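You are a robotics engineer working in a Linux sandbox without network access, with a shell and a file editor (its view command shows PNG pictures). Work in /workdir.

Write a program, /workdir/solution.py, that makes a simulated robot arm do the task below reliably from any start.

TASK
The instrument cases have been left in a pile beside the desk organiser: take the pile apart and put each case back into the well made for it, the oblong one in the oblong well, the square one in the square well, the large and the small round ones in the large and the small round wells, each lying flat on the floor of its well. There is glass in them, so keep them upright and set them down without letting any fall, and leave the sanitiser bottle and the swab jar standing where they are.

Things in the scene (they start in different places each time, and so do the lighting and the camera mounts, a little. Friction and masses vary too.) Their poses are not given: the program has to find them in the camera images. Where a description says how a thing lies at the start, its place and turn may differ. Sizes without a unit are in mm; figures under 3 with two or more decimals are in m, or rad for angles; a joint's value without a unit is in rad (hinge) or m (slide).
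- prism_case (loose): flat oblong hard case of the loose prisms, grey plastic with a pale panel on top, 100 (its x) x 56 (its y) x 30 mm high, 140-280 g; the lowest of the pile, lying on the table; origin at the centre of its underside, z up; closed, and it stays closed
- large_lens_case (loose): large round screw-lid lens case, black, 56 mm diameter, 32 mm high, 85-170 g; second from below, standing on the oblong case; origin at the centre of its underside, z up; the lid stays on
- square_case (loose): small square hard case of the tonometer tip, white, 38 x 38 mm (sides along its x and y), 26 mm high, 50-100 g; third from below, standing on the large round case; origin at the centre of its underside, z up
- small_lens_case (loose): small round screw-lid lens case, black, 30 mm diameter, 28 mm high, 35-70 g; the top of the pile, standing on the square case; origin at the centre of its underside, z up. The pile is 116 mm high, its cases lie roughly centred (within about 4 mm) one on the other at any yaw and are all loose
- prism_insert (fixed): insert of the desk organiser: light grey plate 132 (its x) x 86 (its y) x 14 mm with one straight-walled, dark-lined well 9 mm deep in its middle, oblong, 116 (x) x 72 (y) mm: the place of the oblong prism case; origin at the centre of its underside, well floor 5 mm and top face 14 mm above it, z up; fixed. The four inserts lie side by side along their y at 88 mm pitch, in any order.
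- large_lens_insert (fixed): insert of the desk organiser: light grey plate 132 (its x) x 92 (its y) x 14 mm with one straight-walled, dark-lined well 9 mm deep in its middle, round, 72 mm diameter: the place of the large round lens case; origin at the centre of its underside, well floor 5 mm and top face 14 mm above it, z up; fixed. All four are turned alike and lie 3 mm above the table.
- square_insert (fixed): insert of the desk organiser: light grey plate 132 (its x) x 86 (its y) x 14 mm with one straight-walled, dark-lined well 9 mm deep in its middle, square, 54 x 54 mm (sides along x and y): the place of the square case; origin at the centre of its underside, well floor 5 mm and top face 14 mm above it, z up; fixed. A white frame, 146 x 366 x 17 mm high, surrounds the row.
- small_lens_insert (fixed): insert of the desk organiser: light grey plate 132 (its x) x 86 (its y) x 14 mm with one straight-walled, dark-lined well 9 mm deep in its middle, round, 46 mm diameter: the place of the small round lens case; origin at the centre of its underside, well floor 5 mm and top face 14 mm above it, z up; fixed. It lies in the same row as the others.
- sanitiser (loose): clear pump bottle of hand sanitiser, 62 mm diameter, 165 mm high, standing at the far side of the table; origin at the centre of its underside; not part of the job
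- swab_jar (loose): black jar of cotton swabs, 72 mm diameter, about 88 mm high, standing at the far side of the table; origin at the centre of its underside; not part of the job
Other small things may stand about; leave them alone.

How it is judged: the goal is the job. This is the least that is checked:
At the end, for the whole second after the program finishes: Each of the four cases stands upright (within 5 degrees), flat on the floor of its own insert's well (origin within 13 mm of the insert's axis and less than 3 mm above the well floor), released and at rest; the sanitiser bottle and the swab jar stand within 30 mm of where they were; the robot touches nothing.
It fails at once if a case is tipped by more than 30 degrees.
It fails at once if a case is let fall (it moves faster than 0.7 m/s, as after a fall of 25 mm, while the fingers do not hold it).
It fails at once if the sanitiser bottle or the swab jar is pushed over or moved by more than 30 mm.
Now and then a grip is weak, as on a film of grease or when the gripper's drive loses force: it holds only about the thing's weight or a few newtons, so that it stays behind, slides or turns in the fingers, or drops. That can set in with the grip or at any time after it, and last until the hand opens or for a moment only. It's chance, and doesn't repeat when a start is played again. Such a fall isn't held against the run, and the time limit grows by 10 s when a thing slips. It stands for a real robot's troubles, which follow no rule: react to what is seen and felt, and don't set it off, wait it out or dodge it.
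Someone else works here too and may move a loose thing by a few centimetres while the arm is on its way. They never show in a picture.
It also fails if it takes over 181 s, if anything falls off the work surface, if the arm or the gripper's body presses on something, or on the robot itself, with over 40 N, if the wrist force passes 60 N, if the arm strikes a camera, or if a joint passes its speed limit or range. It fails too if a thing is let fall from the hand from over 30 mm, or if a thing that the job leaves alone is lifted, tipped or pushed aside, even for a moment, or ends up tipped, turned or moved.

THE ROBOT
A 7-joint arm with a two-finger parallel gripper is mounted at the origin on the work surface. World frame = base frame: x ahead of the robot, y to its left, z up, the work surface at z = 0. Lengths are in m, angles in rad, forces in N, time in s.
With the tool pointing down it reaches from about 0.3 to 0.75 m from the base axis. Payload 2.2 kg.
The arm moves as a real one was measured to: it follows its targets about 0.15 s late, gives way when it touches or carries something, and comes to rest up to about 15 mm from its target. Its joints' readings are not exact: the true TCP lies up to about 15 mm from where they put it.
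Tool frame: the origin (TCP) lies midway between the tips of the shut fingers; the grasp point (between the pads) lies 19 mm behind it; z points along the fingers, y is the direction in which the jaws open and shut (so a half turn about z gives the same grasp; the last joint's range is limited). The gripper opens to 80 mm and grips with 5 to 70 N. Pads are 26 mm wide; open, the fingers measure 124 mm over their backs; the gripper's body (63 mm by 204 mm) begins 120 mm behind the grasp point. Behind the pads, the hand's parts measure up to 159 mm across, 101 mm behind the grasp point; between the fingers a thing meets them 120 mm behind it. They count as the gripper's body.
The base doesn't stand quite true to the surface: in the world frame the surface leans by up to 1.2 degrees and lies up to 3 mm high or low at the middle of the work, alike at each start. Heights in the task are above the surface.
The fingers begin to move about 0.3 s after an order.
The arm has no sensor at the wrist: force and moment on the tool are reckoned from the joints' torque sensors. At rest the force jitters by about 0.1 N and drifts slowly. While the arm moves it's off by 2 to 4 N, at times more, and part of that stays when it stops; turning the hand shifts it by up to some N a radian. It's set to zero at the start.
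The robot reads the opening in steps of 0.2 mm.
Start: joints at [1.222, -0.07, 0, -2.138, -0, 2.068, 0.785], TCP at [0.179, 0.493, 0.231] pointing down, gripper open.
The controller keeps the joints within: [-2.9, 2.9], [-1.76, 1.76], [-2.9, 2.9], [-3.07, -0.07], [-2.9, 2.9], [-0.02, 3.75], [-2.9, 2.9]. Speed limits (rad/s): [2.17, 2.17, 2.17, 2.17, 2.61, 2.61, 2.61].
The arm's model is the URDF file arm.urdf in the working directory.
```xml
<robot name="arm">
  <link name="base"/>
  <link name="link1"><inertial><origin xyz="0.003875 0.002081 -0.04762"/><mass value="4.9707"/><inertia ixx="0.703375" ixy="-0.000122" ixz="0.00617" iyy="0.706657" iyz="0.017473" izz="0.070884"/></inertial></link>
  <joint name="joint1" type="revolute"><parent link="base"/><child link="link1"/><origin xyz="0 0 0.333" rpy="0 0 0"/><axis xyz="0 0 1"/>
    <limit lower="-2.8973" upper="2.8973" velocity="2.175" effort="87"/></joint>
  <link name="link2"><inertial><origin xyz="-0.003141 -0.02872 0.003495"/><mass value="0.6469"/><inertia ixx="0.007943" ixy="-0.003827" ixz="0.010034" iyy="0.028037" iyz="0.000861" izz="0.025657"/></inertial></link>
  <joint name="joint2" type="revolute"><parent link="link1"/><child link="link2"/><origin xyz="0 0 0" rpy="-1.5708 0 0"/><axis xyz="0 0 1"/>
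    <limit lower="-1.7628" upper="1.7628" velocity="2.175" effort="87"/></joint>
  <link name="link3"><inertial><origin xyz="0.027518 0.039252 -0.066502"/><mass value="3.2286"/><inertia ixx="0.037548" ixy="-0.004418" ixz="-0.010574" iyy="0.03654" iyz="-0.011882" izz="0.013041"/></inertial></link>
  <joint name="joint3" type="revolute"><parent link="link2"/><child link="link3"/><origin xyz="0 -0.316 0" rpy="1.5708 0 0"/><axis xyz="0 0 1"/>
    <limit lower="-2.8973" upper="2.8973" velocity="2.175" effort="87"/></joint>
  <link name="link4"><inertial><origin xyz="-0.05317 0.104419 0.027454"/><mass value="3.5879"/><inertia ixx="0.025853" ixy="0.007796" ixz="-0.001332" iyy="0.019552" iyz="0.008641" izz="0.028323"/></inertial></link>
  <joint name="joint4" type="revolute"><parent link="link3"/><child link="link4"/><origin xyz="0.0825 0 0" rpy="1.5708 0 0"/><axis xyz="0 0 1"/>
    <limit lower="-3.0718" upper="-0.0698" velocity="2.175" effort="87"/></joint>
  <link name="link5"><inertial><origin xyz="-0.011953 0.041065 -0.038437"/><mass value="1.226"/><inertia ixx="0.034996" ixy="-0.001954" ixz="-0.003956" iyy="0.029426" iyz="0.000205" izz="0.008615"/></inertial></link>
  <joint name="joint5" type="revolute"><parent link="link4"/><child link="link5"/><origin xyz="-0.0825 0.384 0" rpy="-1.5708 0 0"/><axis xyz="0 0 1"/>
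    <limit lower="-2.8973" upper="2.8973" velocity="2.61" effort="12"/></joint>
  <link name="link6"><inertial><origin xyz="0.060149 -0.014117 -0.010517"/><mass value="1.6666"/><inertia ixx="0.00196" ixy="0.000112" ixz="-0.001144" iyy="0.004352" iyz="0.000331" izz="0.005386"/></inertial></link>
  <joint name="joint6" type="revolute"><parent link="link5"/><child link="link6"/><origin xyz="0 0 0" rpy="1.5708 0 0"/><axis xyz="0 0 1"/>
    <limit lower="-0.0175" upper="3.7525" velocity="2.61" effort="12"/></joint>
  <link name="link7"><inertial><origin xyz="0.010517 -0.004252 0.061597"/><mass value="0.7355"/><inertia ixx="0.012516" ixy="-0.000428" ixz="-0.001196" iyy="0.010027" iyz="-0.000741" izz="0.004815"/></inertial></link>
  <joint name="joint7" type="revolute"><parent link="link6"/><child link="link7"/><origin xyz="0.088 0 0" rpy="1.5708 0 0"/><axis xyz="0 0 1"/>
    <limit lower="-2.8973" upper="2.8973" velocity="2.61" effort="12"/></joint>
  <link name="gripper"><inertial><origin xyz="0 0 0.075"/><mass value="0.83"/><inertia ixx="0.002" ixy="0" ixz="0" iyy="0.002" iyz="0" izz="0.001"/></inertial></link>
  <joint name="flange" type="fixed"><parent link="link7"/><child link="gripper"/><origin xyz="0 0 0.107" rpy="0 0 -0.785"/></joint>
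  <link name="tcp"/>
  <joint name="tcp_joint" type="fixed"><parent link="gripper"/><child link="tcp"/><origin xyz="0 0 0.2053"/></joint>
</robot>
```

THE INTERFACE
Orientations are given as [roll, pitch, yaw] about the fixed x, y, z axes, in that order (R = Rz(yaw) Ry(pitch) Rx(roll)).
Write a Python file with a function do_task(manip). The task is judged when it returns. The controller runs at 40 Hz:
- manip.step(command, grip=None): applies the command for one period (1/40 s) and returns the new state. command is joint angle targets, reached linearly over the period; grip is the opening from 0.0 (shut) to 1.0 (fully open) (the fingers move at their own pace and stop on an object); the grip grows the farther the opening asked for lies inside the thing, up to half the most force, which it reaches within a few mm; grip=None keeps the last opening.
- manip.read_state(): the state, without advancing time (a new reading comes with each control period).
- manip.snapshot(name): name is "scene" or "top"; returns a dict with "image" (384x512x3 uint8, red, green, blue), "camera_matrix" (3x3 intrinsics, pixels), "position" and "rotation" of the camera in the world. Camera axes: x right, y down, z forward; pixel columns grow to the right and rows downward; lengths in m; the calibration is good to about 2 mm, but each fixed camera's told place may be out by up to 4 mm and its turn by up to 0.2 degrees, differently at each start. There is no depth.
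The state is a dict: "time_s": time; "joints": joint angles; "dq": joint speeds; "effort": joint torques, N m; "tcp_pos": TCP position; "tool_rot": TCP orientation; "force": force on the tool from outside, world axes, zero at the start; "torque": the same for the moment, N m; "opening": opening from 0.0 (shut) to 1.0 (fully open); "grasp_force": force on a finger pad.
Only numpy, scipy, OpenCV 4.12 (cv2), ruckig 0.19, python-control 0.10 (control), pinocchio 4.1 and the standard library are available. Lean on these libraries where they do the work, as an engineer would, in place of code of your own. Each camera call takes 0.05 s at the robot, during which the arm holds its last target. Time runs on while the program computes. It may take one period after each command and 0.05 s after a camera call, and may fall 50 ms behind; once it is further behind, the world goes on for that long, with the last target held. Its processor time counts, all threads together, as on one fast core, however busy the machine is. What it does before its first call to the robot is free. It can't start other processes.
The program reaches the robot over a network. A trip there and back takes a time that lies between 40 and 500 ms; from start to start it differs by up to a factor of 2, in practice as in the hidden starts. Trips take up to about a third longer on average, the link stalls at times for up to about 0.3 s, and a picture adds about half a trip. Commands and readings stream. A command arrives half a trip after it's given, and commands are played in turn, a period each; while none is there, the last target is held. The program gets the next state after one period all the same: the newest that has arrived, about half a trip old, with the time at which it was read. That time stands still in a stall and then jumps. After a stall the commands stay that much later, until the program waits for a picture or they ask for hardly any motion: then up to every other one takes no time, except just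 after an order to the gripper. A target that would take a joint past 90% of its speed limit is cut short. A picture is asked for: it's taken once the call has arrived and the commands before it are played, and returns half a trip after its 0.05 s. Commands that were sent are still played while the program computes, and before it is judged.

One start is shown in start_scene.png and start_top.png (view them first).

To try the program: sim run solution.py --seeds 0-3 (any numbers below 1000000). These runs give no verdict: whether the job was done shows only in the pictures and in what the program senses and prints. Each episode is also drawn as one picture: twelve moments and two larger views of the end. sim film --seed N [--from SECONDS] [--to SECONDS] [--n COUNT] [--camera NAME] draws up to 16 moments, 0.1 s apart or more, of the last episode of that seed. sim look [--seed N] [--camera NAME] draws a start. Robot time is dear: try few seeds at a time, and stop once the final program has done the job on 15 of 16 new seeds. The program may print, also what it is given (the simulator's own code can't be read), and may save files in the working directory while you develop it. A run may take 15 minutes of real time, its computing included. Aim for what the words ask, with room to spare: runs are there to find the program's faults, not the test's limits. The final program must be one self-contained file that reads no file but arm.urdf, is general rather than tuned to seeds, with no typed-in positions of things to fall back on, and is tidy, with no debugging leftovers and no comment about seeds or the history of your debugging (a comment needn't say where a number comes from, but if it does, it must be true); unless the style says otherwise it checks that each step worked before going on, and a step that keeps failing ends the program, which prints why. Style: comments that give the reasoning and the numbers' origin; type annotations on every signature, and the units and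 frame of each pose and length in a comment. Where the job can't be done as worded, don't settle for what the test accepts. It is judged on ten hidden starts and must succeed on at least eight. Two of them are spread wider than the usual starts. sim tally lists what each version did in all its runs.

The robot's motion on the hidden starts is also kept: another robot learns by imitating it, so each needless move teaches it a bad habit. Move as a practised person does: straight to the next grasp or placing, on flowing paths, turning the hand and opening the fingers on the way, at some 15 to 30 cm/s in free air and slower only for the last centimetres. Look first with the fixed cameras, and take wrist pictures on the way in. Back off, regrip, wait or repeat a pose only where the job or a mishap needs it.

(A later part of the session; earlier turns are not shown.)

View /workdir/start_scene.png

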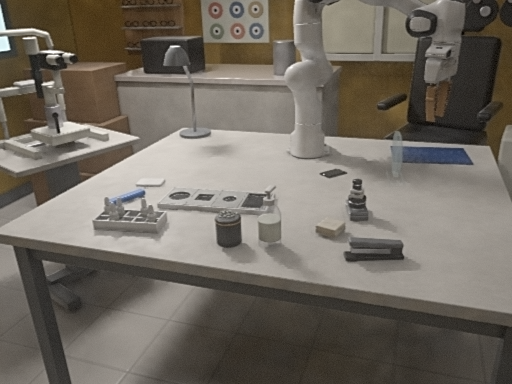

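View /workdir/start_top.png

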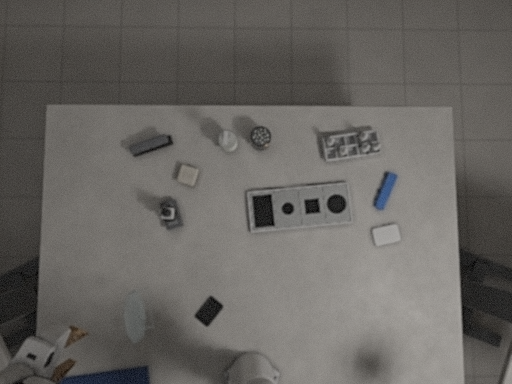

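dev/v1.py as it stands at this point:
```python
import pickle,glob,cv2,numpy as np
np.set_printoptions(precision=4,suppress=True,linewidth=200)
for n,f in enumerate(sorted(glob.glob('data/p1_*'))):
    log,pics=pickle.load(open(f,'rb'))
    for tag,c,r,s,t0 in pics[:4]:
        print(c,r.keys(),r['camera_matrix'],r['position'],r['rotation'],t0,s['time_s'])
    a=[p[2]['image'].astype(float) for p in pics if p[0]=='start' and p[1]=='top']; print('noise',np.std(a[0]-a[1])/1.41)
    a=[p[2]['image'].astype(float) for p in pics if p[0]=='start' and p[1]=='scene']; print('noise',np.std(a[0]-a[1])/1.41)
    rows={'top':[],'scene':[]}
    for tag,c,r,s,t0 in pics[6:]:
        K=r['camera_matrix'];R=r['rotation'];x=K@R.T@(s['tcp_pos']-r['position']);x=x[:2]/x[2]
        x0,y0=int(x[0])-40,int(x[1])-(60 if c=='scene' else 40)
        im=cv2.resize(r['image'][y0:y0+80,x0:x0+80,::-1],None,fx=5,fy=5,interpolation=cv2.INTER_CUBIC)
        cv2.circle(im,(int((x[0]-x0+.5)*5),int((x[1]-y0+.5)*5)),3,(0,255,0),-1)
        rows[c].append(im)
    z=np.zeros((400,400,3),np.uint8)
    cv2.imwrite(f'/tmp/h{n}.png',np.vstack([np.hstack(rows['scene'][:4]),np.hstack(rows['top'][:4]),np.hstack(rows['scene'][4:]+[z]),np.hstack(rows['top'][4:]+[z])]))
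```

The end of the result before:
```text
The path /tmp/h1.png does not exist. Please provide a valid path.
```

```bash
cd /workdir; sed -i "s/R=r\['rotation'\]/R=pin.rpy.rpyToMatrix(r['rotation'])/; s/^import pickle/import pinocchio as pin,pickle/" dev/v1.py; python dev/v1.py
```

View /tmp/h0.png

View /tmp/h1.png

```text
top dict_keys(['image', 'camera_matrix', 'position', 'rotation']) [[346.4915   0.     257.6825]
 [  0.     346.4915 195.2891]
 [  0.       0.       1.    ]] [ 0.5149 -0.0238  1.2384] [-3.057   0.02   -1.5909] 0.0 0.1667
scene dict_keys(['image', 'camera_matrix', 'position', 'rotation']) [[465.273    0.     263.8277]
 [  0.     465.273  190.3827]
 [  0.       0.       1.    ]] [1.8585 0.3949 0.6182] [-1.9692 -0.0236  1.8783] 0.1667 0.4083
top dict_keys(['image', 'camera_matrix', 'position', 'rotation']) [[346.4915   0.     257.6825]
 [  0.     346.4915 195.2891]
 [  0.       0.       1.    ]] [ 0.5149 -0.0238  1.2384] [-3.057   0.02   -1.5909] 0.4083 0.6333
scene dict_keys(['image', 'camera_matrix', 'position', 'rotation']) [[465.273    0.     263.8277]
 [  0.     465.273  190.3827]
 [  0.       0.       1.    ]] [1.8585 0.3949 0.6182] [-1.9692 -0.0236  1.8783] 0.6333 0.8667
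noise 3.347139475432773
noise 2.205462123886473
top dict_keys(['image', 'camera_matrix', 'position', 'rotation']) [[346.4915   0.     257.6825]
 [  0.     346.4915 195.2891]
 [  0.       0.       1.    ]] [ 0.5301 -0.0332  1.2156] [-3.0665  0.0167 -1.5767] 0.0 0.2583
scene dict_keys(['image', 'camera_matrix', 'position', 'rotation']) [[465.273    0.     263.8277]
 [  0.     465.273  190.3827]
 [  0.       0.       1.    ]] [1.8563 0.4162 0.6551] [-1.9869 -0.0221  1.9   ] 0.2583 0.6167
top dict_keys(['image', 'camera_matrix', 'position', 'rotation']) [[346.4915   0.     257.6825]
 [  0.     346.4915 195.2891]
 [  0.       0.       1.    ]] [ 0.5301 -0.0332  1.2156] [-3.0665  0.0167 -1.5767] 0.6167 0.9833
scene dict_keys(['image', 'camera_matrix', 'position', 'rotation']) [[465.273    0.     263.8277]
 [  0.     465.273  190.3827]
 [  0.       0.       1.    ]] [1.8563 0.4162 0.6551] [-1.9869 -0.0221  1.9   ] 0.9833 1.3583
noise 3.1430728911444668
noise 2.3485580088752394
```

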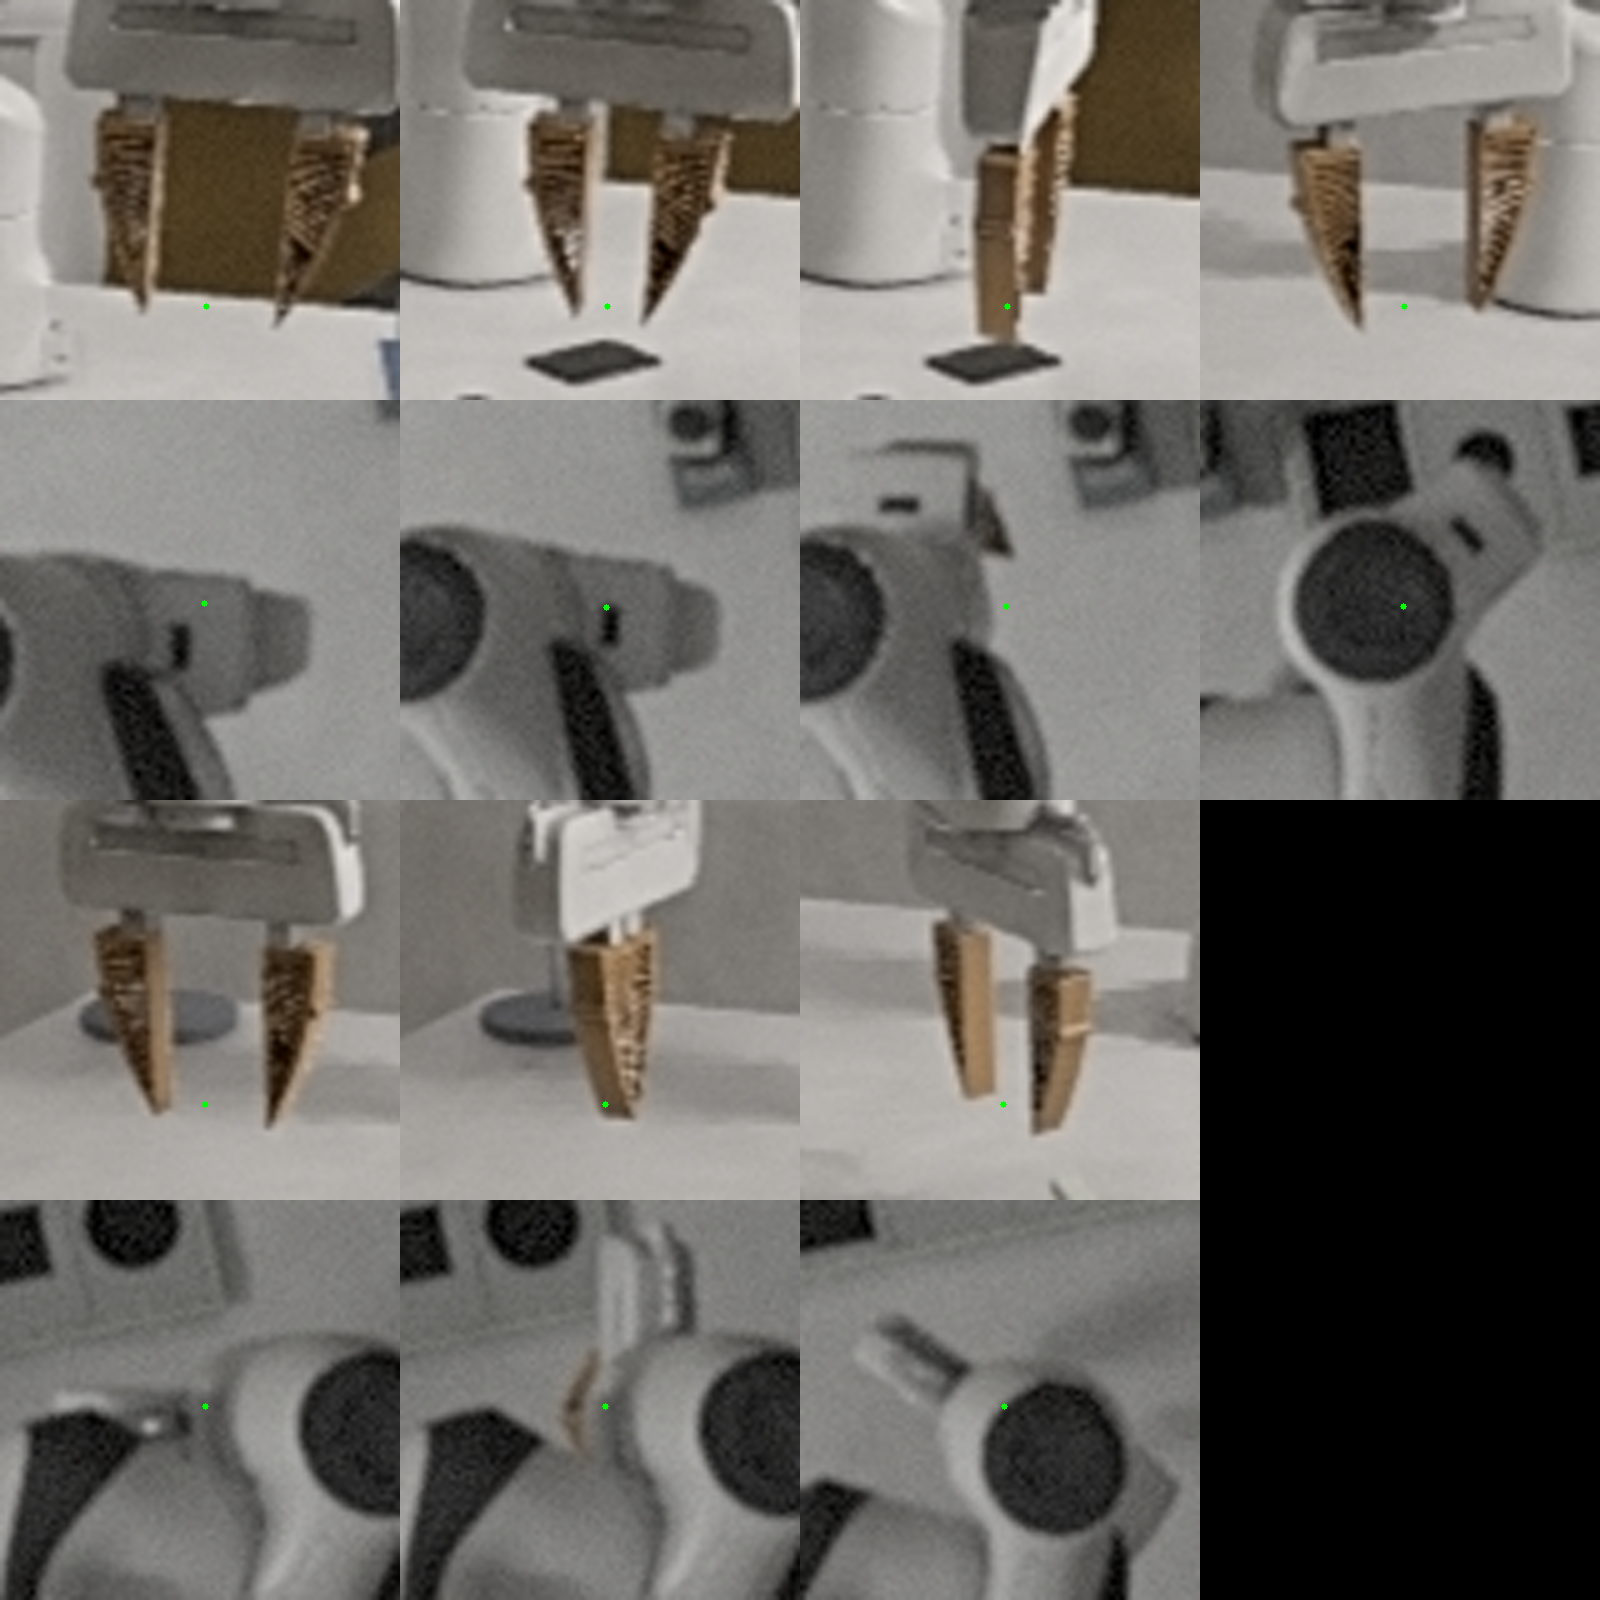

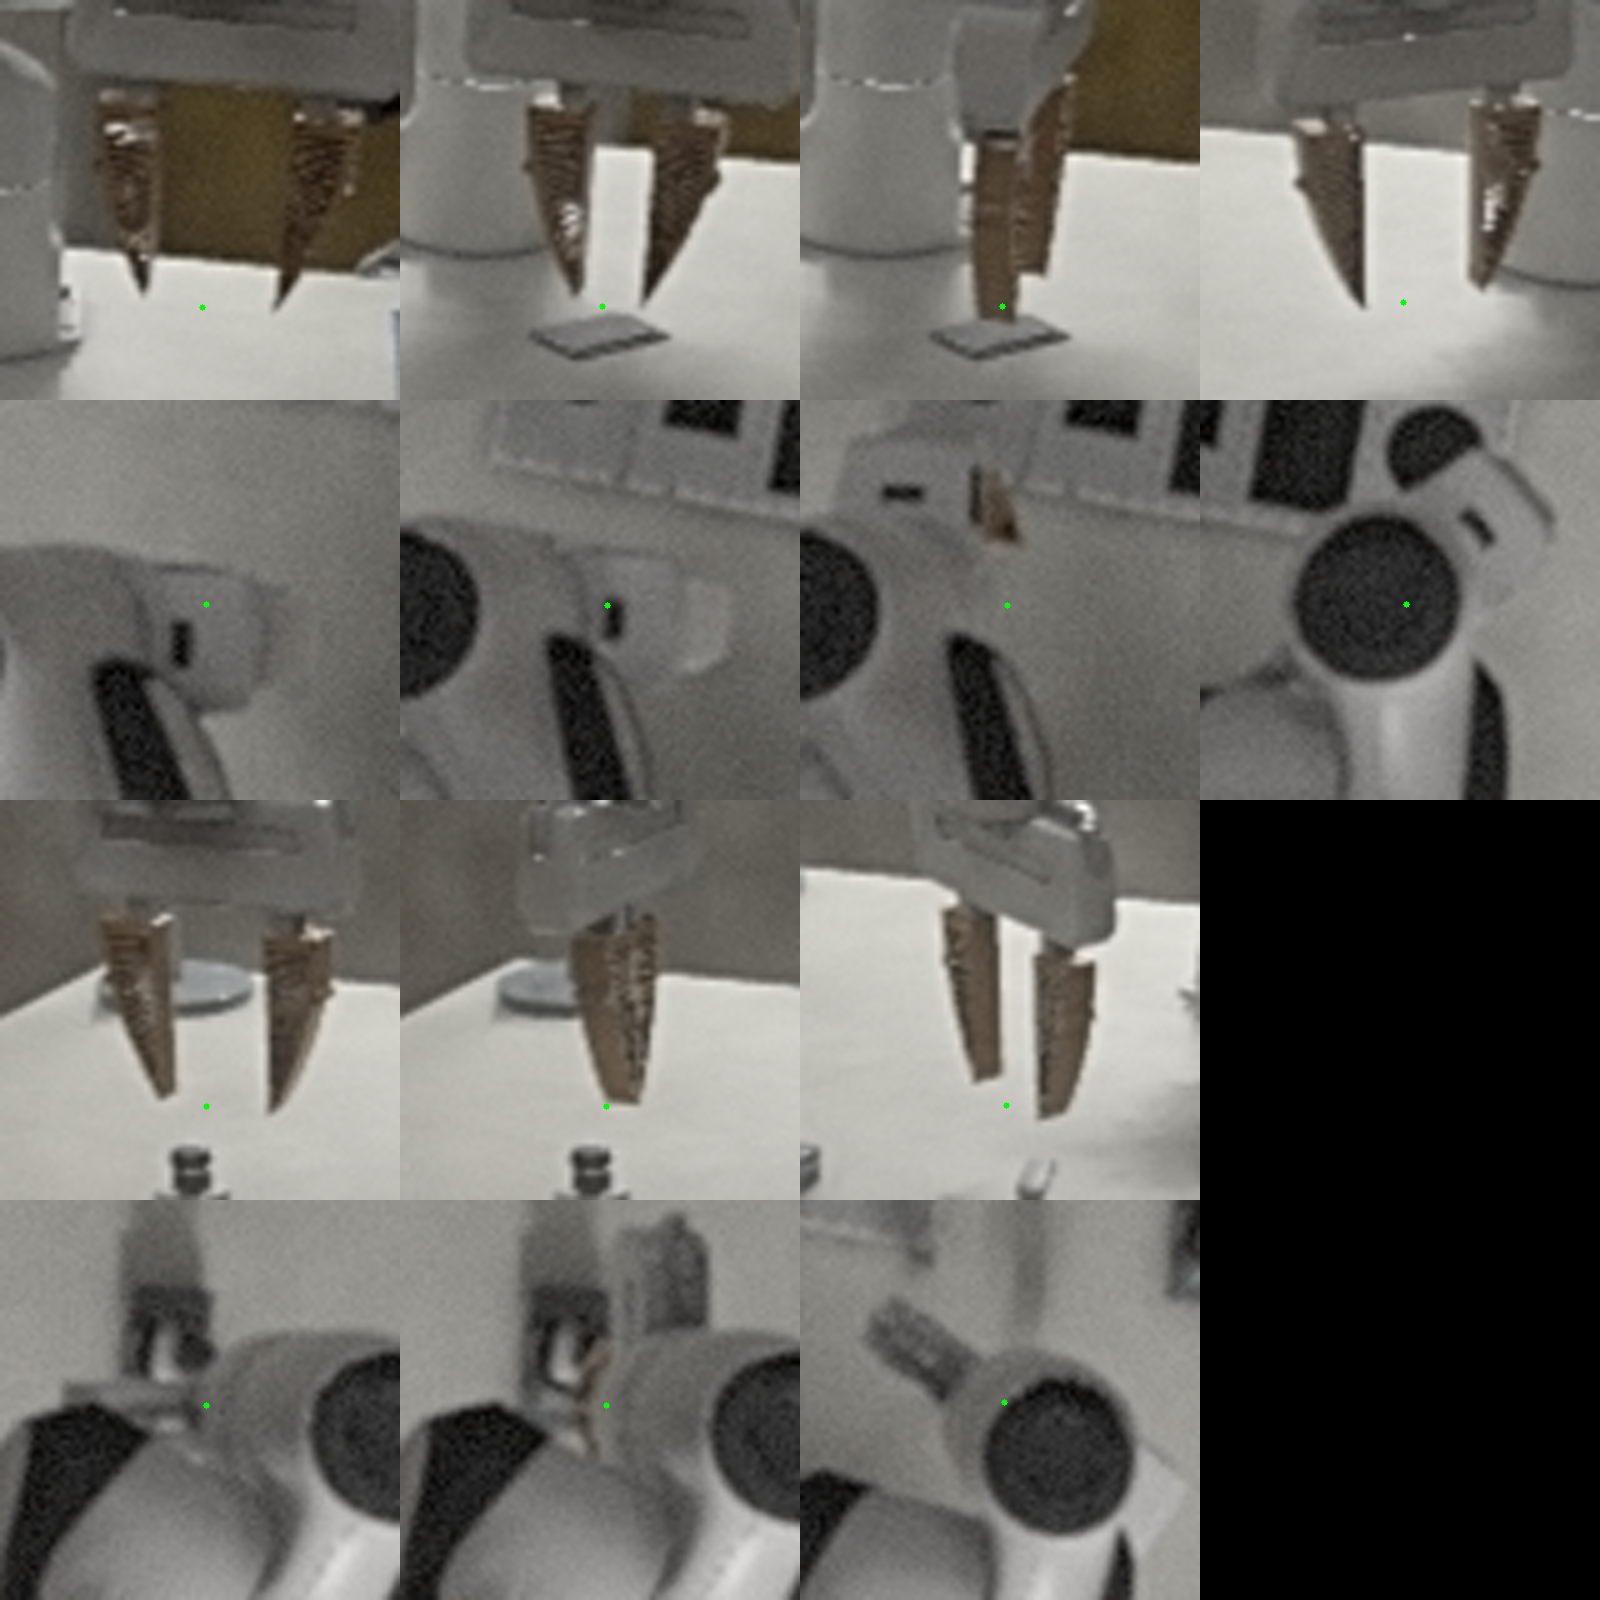

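```bash
cd /workdir; cat > dev/id1.py <<'E'
import pinocchio as pin,pickle,glob,cv2,numpy as np
np.set_printoptions(precision=3,suppress=True,linewidth=200)
m=pin.buildModelFromUrdf('arm.urdf'); d=m.createData(); F=m.getFrameId('gripper')
f=sorted(glob.glob('data/p1_*'))[0]
log,pics=pickle.load(open(f,'rb'))
Kq=np.diag([40,30,50,25,35,25,10.]);Kx=np.diag([400,400,400,15,15,15.])
for i,(qc,pp,g,s) in enumerate(log):
    if i%6==0 and i<330:
        q=s['joints'];J=pin.computeFrameJacobian(m,d,q,F,pin.LOCAL_WORLD_ALIGNED)
        print(i,round(s['time_s'],3),(Kq+J.T@Kx@J)@(qc-q),s['dq'],s['effort']-pin.computeGeneralizedGravity(m,d,q),round(s['opening'],3))
for f in sorted(glob.glob('data/p1_*')):
  log,pics=pickle.load(open(f,'rb'))
  print(np.round(np.diff([l[3]['time_s'] for l in log])*40,1)[:400])
  for i in range(len(log)):
    if i==len(log)-1 or (i>3 and np.allclose(log[i][0],log[i-30][0],atol=1e-7) and not np.allclose(log[i+1][0],log[i][0],atol=1e-9,rtol=0)):
        qc,pp,g,s=log[i];q=s['joints'];J=pin.computeFrameJacobian(m,d,q,F,pin.LOCAL_WORLD_ALIGNED)
        print(i,(Kq+J.T@Kx@J)@(qc-q),np.sign(qc-log[i-50][0]),s['effort']-pin.computeGeneralizedGravity(m,d,q))
E
python dev/id1.py
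```

```text
0 1.358 [-0.003 -0.059 -0.003 -0.04  -0.     0.049  0.001] [ 0.    -0.    -0.001 -0.     0.     0.001  0.   ] [-0.199 -0.534 -0.161 -0.009  0.032 -0.073  0.12 ] 1.0
6 1.467 [-0.65  -0.116 -0.508 -0.211  0.009  0.03   0.136] [-0.001  0.     0.001 -0.002 -0.     0.001 -0.001] [-0.15  -0.57  -0.137 -0.027 -0.028 -0.036  0.088] 1.0
12 1.658 [-3.702 -0.447 -2.896 -0.891  0.053 -0.03   0.771] [ 0.001 -0.001  0.    -0.008 -0.     0.002  0.   ] [-0.276 -0.712 -0.279 -0.316 -0.036 -0.077  0.128] 1.0
18 1.808 [-10.035  -1.1    -7.751  -2.218   0.145  -0.139   2.081] [-0.024 -0.002 -0.018 -0.017  0.001  0.001  0.001] [-2.96  -1.501 -2.507 -0.219 -0.125  0.019  0.538] 1.0
24 1.958 [-17.693  -2.219 -13.4    -3.618   0.288  -0.162   3.728] [-0.159 -0.    -0.035 -0.05   0.001  0.     0.086] [-3.306 -2.274 -2.78  -1.526 -0.131 -0.375  0.587] 1.0
30 2.108 [-24.798  -3.292 -18.462  -4.436   0.44    0.04    5.263] [-0.31  -0.075 -0.038 -0.136 -0.    -0.001  0.187] [-2.184 -3.349 -1.616 -1.03  -0.171 -0.016  0.453] 1.0
36 2.258 [-30.255  -3.007 -22.136  -4.48    0.576   0.476   6.477] [-0.458 -0.158 -0.036 -0.208 -0.    -0.002  0.285] [-3.212 -4.331 -2.704 -0.339 -0.365  0.366  0.648] 1.0
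42 2.408 [-33.03   -1.645 -23.694  -3.561   0.694   1.127   7.216] [-0.587 -0.159 -0.033 -0.22  -0.002  0.028  0.352] [-4.452 -2.957 -3.863 -0.691 -0.48   0.614  0.829] 1.0
48 2.55 [-33.695  -0.089 -23.766  -1.982   0.863   1.566   7.577] [-0.668 -0.09  -0.021 -0.174 -0.     0.094  0.396] [-2.519 -1.998 -2.083 -0.86  -0.398  0.597  0.629] 1.0
54 2.708 [-29.643   1.011 -20.48   -0.003   1.005   1.77    7.034] [-0.684  0.    -0.005 -0.076 -0.002  0.104  0.417] [-3.369 -2.137 -3.039 -0.35  -0.464  0.748  0.75 ] 1.0
60 2.858 [-24.187   2.195 -16.326   1.343   1.03    1.764   6.127] [-0.62   0.005 -0.002 -0.021  0.001  0.082  0.416] [-1.557 -0.347 -1.14   0.554 -0.386  1.118  0.475] 1.0
66 3.008 [-17.41    2.991 -11.206   2.063   0.925   1.512   4.793] [-0.496  0.066  0.002  0.003 -0.     0.113  0.385] [-2.366  1.846 -1.725  0.572 -0.24   0.875  0.574] 1.0
72 3.158 [-10.573   2.339  -6.007   2.473   0.715   1.157   3.246] [-0.339  0.144 -0.     0.096 -0.002  0.064  0.323] [-0.632 -0.036  0.526  2.28  -0.175  1.233  0.309] 1.0
78 3.3 [-5.104  1.285 -1.809  1.937  0.462  0.871  1.875] [-0.197  0.137  0.002  0.122  0.001  0.008  0.235] [-1.519 -0.14   0.08   2.324 -0.199  1.485  0.342] 1.0
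84 3.45 [-1.66   0.388  0.775  1.332  0.253  0.717  0.889] [-0.082  0.073  0.02   0.066  0.002  0.     0.141] [-2.133  0.039 -0.356  1.477 -0.051  1.03   0.397] 1.0
90 3.608 [-0.859  0.074  1.152  1.062  0.134  0.649  0.455] [-0.006  0.006  0.02   0.011  0.001 -0.001  0.063] [-3.081 -1.086 -1.245  2.    -0.107  0.958  0.514] 1.0
96 3.758 [-1.026  0.109  0.865  0.995  0.086  0.631  0.336] [ 0.    -0.001  0.005 -0.001 -0.001  0.002  0.019] [-3.582 -1.743 -1.714  2.938 -0.224  1.195  0.518] 1.0
102 3.908 [-1.002  0.108  0.874  0.996  0.077  0.631  0.306] [-0.003 -0.001  0.001 -0.    -0.001 -0.002  0.001] [-3.641 -1.399 -1.837  2.78  -0.22   1.197  0.529] 1.0
108 4.058 [-0.954  0.11   0.909  0.993  0.077  0.63   0.3  ] [-0.002  0.001  0.001  0.001 -0.001 -0.001  0.002] [-3.728 -1.45  -1.861  2.809 -0.209  1.236  0.583] 1.0
114 4.208 [-0.953  0.108  0.911  0.997  0.076  0.632  0.298] [-0.001 -0.     0.001  0.    -0.001 -0.001 -0.   ] [-3.715 -1.473 -1.932  2.825 -0.243  1.236  0.578] 1.0
120 4.358 [-0.953  0.11   0.911  0.993  0.076  0.63   0.298] [-0.    -0.001  0.001 -0.001 -0.002  0.001  0.   ] [-3.821 -1.524 -1.986  2.893 -0.236  1.309  0.605] 1.0
126 4.983 [-1.257  0.372  0.69   0.846  0.058  0.669  0.276] [-0.001  0.001  0.    -0.    -0.001  0.001 -0.001] [-3.747 -1.448 -1.927  2.832 -0.228  1.278  0.514] 1.0
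132 5.133 [-2.903  1.812 -0.51   0.051 -0.043  0.878  0.161] [-0.003 -0.002  0.    -0.     0.001 -0.001 -0.002] [-3.938 -1.113 -2.113  2.554 -0.265  1.221  0.527] 1.0
138 5.283 [-5.721  4.517 -2.553 -1.327 -0.238  1.326 -0.1  ] [-0.038  0.027  0.001 -0.002  0.001  0.004 -0.002] [-4.659  0.209 -2.828  1.549 -0.317  1.315  0.39 ] 0.986
144 5.425 [-8.154  7.15  -4.286 -2.489 -0.472  1.796 -0.551] [-0.116  0.112  0.001 -0.    -0.001  0.103  0.002] [-3.69   2.325 -2.007  0.257 -0.391  1.198 -0.348] 0.836
150 5.575 [-8.774  8.023 -4.693 -2.597 -0.591  1.976 -0.937] [-0.189  0.206 -0.     0.002  0.001  0.193 -0.138] [-3.391  2.094 -1.949  0.116 -0.423  1.199 -0.497] 0.649
156 5.733 [-7.144  6.552 -3.495 -1.491 -0.501  1.81  -0.943] [-0.21   0.238 -0.     0.001 -0.     0.233 -0.192] [-3.489  1.716 -2.223  0.186 -0.319  0.887 -0.327] 0.509
162 5.883 [-4.479  3.969 -1.549 -0.017 -0.359  1.441 -0.79 ] [-0.168  0.203  0.     0.01   0.001  0.196 -0.166] [-3.343 -0.453 -2.002  2.547 -0.423  1.348 -0.258] 0.501
168 6.033 [-1.814  1.367  0.399  0.987 -0.237  1.051 -0.599] [-0.095  0.138  0.001  0.043 -0.002  0.102 -0.099] [-1.753 -0.006 -0.22   1.756 -0.265  1.102 -0.393] 0.499
174 6.175 [-0.598  0.076  1.287  1.219 -0.178  0.851 -0.488] [-0.022  0.055 -0.001  0.033 -0.     0.024 -0.034] [-2.52  -0.831 -0.75   2.872 -0.337  1.476 -0.378] 0.499
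180 6.333 [-0.603 -0.032  1.217  1.04  -0.161  0.782 -0.449] [-0.     0.     0.012  0.012  0.001 -0.    -0.001] [-3.626 -0.445 -1.831  2.906 -0.371  1.597 -0.352] 0.499
186 6.475 [-0.731  0.045  1.038  0.931 -0.158  0.751 -0.434] [-0.001  0.001  0.     0.001  0.001  0.     0.001] [-3.311 -0.471 -1.572  2.908 -0.345  1.573 -0.383] 0.499
192 6.625 [-0.735  0.047  1.033  0.927 -0.158  0.75  -0.434] [0.002 0.001 0.001 0.    0.001 0.001 0.002] [-3.259 -0.413 -1.499  2.748 -0.401  1.505 -0.394] 0.499
198 6.775 [-0.734  0.048  1.034  0.927 -0.158  0.75  -0.434] [ 0.002  0.002  0.002  0.001  0.    -0.001  0.001] [-3.314 -0.389 -1.569  2.713 -0.368  1.486 -0.372] 0.499
204 6.933 [-0.734  0.046  1.035  0.928 -0.158  0.75  -0.434] [ 0.001 -0.002  0.001  0.002  0.001  0.001  0.001] [-3.349 -0.444 -1.565  2.637 -0.377  1.489 -0.379] 0.499
210 7.558 [-0.727  0.047  1.041  0.928 -0.161  0.75  -0.443] [-0.001 -0.    -0.001  0.001  0.003  0.     0.002] [-3.296 -0.366 -1.447  2.677 -0.321  1.463 -0.355] 0.499
216 7.708 [-0.425  0.047  1.342  0.927 -0.355  0.75  -0.944] [-0.     0.001  0.001  0.001  0.002 -0.001  0.002] [-3.218 -0.365 -1.423  2.658 -0.322  1.487 -0.341] 0.499
222 7.858 [ 0.663  0.049  2.429  0.926 -1.057  0.75  -2.76 ] [ 0.001  0.     0.    -0.001 -0.    -0.001 -0.045] [-3.075 -0.306 -1.251  2.641 -0.388  1.479 -0.457] 0.499
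228 8.0 [ 2.484  0.049  4.248  0.928 -2.231  0.75  -5.795] [-0.001 -0.001 -0.001 -0.001 -0.001  0.    -0.26 ] [-1.899  0.263 -0.065  1.701 -0.29   1.116 -0.544] 0.543
234 8.15 [ 4.513  0.053  6.274  0.927 -3.54   0.75  -9.178] [ 0.002  0.001 -0.    -0.001 -0.001 -0.003 -0.637] [-3.184  0.685 -1.376  0.973 -0.235  0.872 -0.419] 0.715
240 8.308 [  6.102   0.053   7.861   0.929  -4.565   0.75  -11.828] [-0.002 -0.    -0.    -0.002 -0.002  0.002 -1.076] [-1.38  -0.363  0.45   2.211 -0.3    1.324 -0.642] 0.911
246 8.458 [  7.091   0.055   8.848   0.928  -5.2     0.751 -13.469] [-0.001 -0.     0.001  0.001 -0.    -0.001 -1.423] [-2.46   0.122 -0.632  1.822 -0.201  1.189 -0.454] 0.996
252 8.608 [  7.199   0.06    8.952   0.921  -5.261   0.748 -13.629] [-0.002 -0.001 -0.002  0.002  0.    -0.    -1.62 ] [-3.143 -0.075 -1.302  1.459 -0.096  1.016 -0.224] 1.0
258 8.758 [  6.402   0.076   8.152   0.898  -4.737   0.736 -12.27 ] [-0.001 -0.001 -0.     0.001 -0.     0.003 -1.635] [-2.414 -0.737 -0.614  1.768 -0.107  1.074 -0.258] 1.0
264 8.908 [ 4.846  0.091  6.594  0.876 -3.728  0.713 -9.657] [-0.     0.002  0.002  0.001  0.001  0.004 -1.457] [-1.354 -0.108  0.377  1.457 -0.047  0.973 -0.335] 1.0
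270 9.058 [ 2.875  0.1    4.625  0.861 -2.453  0.695 -6.362] [ 0.     0.001  0.001  0.    -0.     0.005 -1.125] [-1.851  0.327 -0.068 -0.075 -0.234  0.393 -0.357] 1.0
276 9.208 [ 1.016  0.107  2.769  0.85  -1.252  0.685 -3.262] [-0.001 -0.001 -0.002  0.     0.    -0.    -0.707] [-2.125  0.775 -0.356 -0.174 -0.228  0.359 -0.283] 1.0
282 9.358 [-0.119  0.107  1.636  0.848 -0.52   0.68  -1.372] [ 0.002 -0.001  0.001  0.003  0.002 -0.    -0.317] [-2.508  0.195 -0.731  0.337 -0.216  0.529 -0.214] 1.0
288 9.508 [-0.529  0.11   1.226  0.844 -0.255  0.678 -0.685] [ 0.001 -0.    -0.    -0.001 -0.     0.    -0.089] [-1.628  0.019  0.139  0.298 -0.235  0.504 -0.397] 1.0
294 9.658 [-0.639  0.11   1.116  0.843 -0.185  0.677 -0.505] [-0.001  0.002 -0.    -0.001  0.001  0.001 -0.024] [-1.91   0.383 -0.156 -0.07  -0.296  0.328 -0.45 ] 1.0
300 9.808 [-0.667  0.11   1.088  0.843 -0.167  0.677 -0.458] [ 0.001 -0.001  0.001 -0.    -0.001  0.002 -0.006] [-2.158  0.561 -0.394 -0.025 -0.306  0.372 -0.416] 1.0
306 9.958 [-0.674  0.112  1.081  0.841 -0.162  0.676 -0.446] [-0.001 -0.002 -0.001 -0.002 -0.001  0.    -0.003] [-2.183  0.312 -0.345  0.167 -0.277  0.478 -0.41 ] 1.0
312 10.108 [-0.676  0.111  1.079  0.842 -0.161  0.676 -0.444] [-0.001  0.     0.001 -0.     0.001  0.    -0.001] [-2.157  0.403 -0.342  0.173 -0.32   0.438 -0.343] 1.0
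318 10.733 [-0.682  0.109  1.075  0.842 -0.16   0.676 -0.441] [-0.001  0.001  0.002 -0.002  0.001 -0.    -0.002] [-2.1    0.34  -0.27   0.086 -0.323  0.449 -0.384] 1.0
324 10.883 [-2.315 -0.044 -0.215  0.463  0.004  0.635  0.009] [-0.    -0.    -0.     0.001 -0.001 -0.    -0.   ] [-2.007  0.412 -0.254  0.056 -0.315  0.425 -0.403] 1.0
[ 0.7  1.3  1.   1.   0.3  0.   2.7  1.   1.   1.   0.7  1.3  1.   0.7  1.3  1.   1.   1.   1.   0.7  1.3  1.   1.   1.   1.   1.   1.   1.   1.   1.   1.   1.   1.   1.   1.   1.   1.   1.   0.3
  1.7  1.   1.   1.   1.   1.   0.7  1.   1.   1.   1.3  1.   1.   1.   1.   1.   1.   1.   0.7  1.   1.3  1.   1.   1.   1.   1.   1.   0.7  0.7  1.   1.7  1.   1.   1.   1.   0.7  1.   1.3  0.7
  1.3  1.   1.   1.   1.   0.7  1.3  1.   1.   1.   1.   1.   0.3  1.7  1.   0.7  1.3  1.   0.7  1.3  0.7  1.3  1.   1.   1.   0.3  1.7  1.   1.   1.   1.   1.   0.7  1.3  1.   1.   0.7  1.3  1.
  0.3  1.7  1.  20.   1.   0.7  1.   1.3  1.   1.   1.   1.   1.   1.   1.   1.   1.   0.7  1.3  0.3  1.7  1.   1.   1.   1.   1.   0.7  1.   1.3  1.   1.   1.   0.7  1.3  0.7  1.3  1.   1.   1.
  0.7  1.3  1.   1.   1.   1.   0.7  1.3  1.   1.   1.   1.   0.7  1.3  1.   1.   0.7  1.   1.3  1.   1.   1.   1.   1.   0.7  1.3  0.7  1.3  0.7  1.   1.3  1.   1.   1.   0.7  1.   1.3  1.   1.
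  0.7  1.3  0.7  1.3  0.7  1.3  1.   1.   1.   1.   1.   1.   1.  19.7  1.3  1.   1.   1.   1.   1.   1.   0.7  1.3  0.7  1.3  1.   1.   0.7  0.7  1.7  0.7  1.   1.   1.3  1.   1.   1.   1.   0.7
  1.3  1.   1.   1.   1.   1.   1.   1.   1.   1.   1.   1.   1.   1.   0.7  1.3  1.   1.   1.   0.7  1.   1.3  1.   1.   1.   1.   1.   1.   1.   1.   1.   1.   1.   1.   1.   1.   0.3  1.7  1.
  1.   1.   1.   1.   1.   1.   1.   1.   1.   1.   1.   1.   1.   1.   1.   1.   1.   0.7  1.3  0.3  1.7  1.   1.   1.   1.   1.   1.   1.   0.3  1.7  1.   1.   1.   1.   1.   0.7  1.3  1.   1.
  0.7  1.3  1.   1.   1.  20.   1.   0.3  1.7  1.   1.   1.   0.7  1.3  1.   1.   1.   1.   1.   1.   1.   1.   1.   1.   1.   1.   0.7  1.3  1.   1.   1.   1.   0.7  1.3  1.   1.   1.   1.   1.
  1.   0.7  1.3  1.   1.   1.   1.   1.   1.   1.   1.   1.   0.7  1.3  1.   0.7  1.3  1.   0.7  1.3  1.   1.   1.   1.   1.   0.7  1.3  0.7  1.3  0.7  1.3  1.   1.   1.   1.   1.   1.   0.7  1.
  1.   1.   1.3  0.7  1.3  1.   1.   1.   1.   1. ]
120 [-0.953  0.11   0.911  0.993  0.076  0.63   0.298] [-1.  1.  1.  1. -1.  1.  1.] [-3.821 -1.524 -1.986  2.893 -0.236  1.309  0.605]
208 [-0.735  0.045  1.034  0.929 -0.158  0.751 -0.434] [-1.  1. -1.  1. -1.  1. -1.] [-3.328 -0.386 -1.513  2.615 -0.311  1.427 -0.345]
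317 [-0.676  0.111  1.079  0.843 -0.161  0.676 -0.443] [ 0.  1. -1.  0. -1.  0. -1.] [-2.068  0.389 -0.272  0.181 -0.277  0.507 -0.391]
405 [-1.004 -1.717  0.614 -0.137  0.12   0.922  0.299] [-1. -1. -1. -1. -1.  1.  1.] [-1.633 -1.325 -0.035 -0.716  0.1    0.686  0.402]
500 [-1.187  0.288  0.52   0.82   0.143 -0.781  0.307] [-1.  1. -1.  1.  1. -1.  1.] [-0.366 -0.051  1.444  2.513  0.134 -0.16   0.221]
609 [-1.177  0.288  0.528  0.82   0.142 -0.781  0.305] [ 0. -1. -1. -1.  1. -1.  1.] [-1.988  0.661 -0.201  2.679 -0.169  0.    -0.106]
697 [ 0.384 -1.7   -0.629 -0.038 -0.199  0.997 -0.447] [ 1. -1. -1. -1. -1.  1. -1.] [-0.429 -2.763 -1.379  1.524 -0.323  1.507 -0.506]
[ 1.   0.7  1.3  1.   1.   1.   1.   1.   1.   1.   0.3  1.   1.7  1.   1.   1.   1.   0.7  1.   1.   0.7  1.7  1.3  0.7  1.   1.   1.   1.   1.   1.   1.   1.   1.   1.   1.   1.   1.   1.   1.
  0.7  1.   1.3  1.   1.   1.   1.   1.   1.   1.3  1.   0.3  1.3  1.   1.   1.   1.   1.   1.   1.   1.   1.   1.   1.   1.   1.   0.   1.   1.3  1.7  0.7  1.3  1.   1.   1.   1.3  0.7  1.   1.
  0.7  1.3  1.   1.   1.   0.7  1.   1.3  1.   0.3  1.   1.7  1.   0.7  1.   1.3  1.   1.   1.   1.   0.7  1.3  1.   1.   1.   0.7  1.   1.3  1.   1.   0.7  1.   1.3  1.   1.   1.   1.   1.   0.7
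  1.   1.3  1.  30.   0.7  1.3  1.   1.   1.   0.7  1.7  0.7  1.   1.   1.   1.   1.   0.7  1.   1.   1.3  1.   1.3  0.7  1.   0.3  1.7  1.   1.   1.   1.   1.   1.   1.   1.3  1.   0.7  1.   0.7
  1.3  1.   0.3  1.3  1.   1.3  1.   1.   0.7  1.   1.3  1.   1.   1.   1.   1.   1.   1.   0.7  1.   1.3  1.   1.   1.   1.   1.   1.   1.   1.   1.   1.   1.   0.7  1.   1.   0.7  1.   1.7  1.
  0.7  1.3  1.   0.7  1.7  0.7  1.   1.   1.   1.   1.   1.   1.  29.   0.7  0.7  1.7  1.3  1.   1.   1.   1.   1.   0.7  0.3  2.   1.   1.   1.   0.7  1.3  0.7  1.   1.3  1.   1.   1.   1.   1.3
  0.7  1.   1.   0.   0.   3.   0.3  1.7  1.3  0.7  0.7  1.3  1.   1.   1.   1.   0.7  1.   1.   1.3  1.   1.   1.   1.   1.   1.   1.   1.   0.7  1.   1.   1.3  1.   1.   1.   1.   1.   0.7  1.
  1.3  0.3  1.   1.7  1.   0.7  1.   1.3  1.   0.3  0.7  2.   1.   1.   0.7  1.   0.7  1.3  1.   1.   1.3  1.3  0.7  1.   1.   1.   1.   1.   1.   1.   1.   1.   1.   0.7  1.3  1.   1.   1.   1.
  1.   1.   1.   1.   1.  29.7  1.   0.3  1.   1.   1.3  1.   1.3  1.   0.7  1.   1.3  1.   0.7  0.7  1.   1.   0.7  2.   1.   1.   1.   1.   0.7  1.3  1.   1.   1.   0.7  1.   1.3  0.7  1.3  1.
  1.   1.   0.3  0.7  2.   0.3  1.7  1.   1.   0.7  0.7  1.   1.7  0.7  1.3  1.   1.   0.7  1.   1.3  1.   1.   1.   1.   1.   1.   0.7  1.   0.7  1.3  1.3  1.   1.   1.   0.3  0.7  1.3  1.7  1.
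  1.   1.   0.7  1.3  0.7  0.3  2.   0.7  1.3  1. ]
120 [-0.951  0.11   0.912  0.995  0.076  0.631  0.298] [-1.  1. -1.  1. -1.  1.  1.] [ 1.404 -1.166  3.203  2.157  0.925  1.038  0.305]
208 [-0.732  0.047  1.035  0.928 -0.157  0.75  -0.434] [-1.  1.  1.  1. -1.  1. -1.] [ 1.927 -0.757  3.756  0.387  0.59   0.134 -0.651]
317 [-0.676  0.109  1.079  0.843 -0.161  0.677 -0.443] [-1.  1. -1.  0.  1.  0. -1.] [-2.476 -1.005 -0.655  2.797 -0.436  1.691 -0.318]
405 [-1.003 -1.719  0.615 -0.136  0.12   0.922  0.3  ] [-1. -1.  1. -1.  1.  1.  1.] [-1.716 -2.4   -0.121 -0.605  0.05   0.61   0.293]
500 [-1.204  0.349  0.636  0.808  0.146 -0.786  0.307] [-1.  1. -1.  1. -1. -1.  1.] [-0.07   0.567  1.93  -0.783  0.459 -2.032  0.164]
609 [-1.215  0.345  0.606  0.812  0.144 -0.782  0.305] [ 0. -1.  1.  0.  1.  0.  1.] [ 3.688  0.012  5.76   0.012  1.275 -1.611 -0.078]
697 [ 0.357 -1.701 -0.619 -0.045 -0.199  0.996 -0.448] [ 1. -1. -1. -1. -1.  1. -1.] [ 2.536 -1.867  1.52  -1.655  0.075  0.066 -0.682]
```

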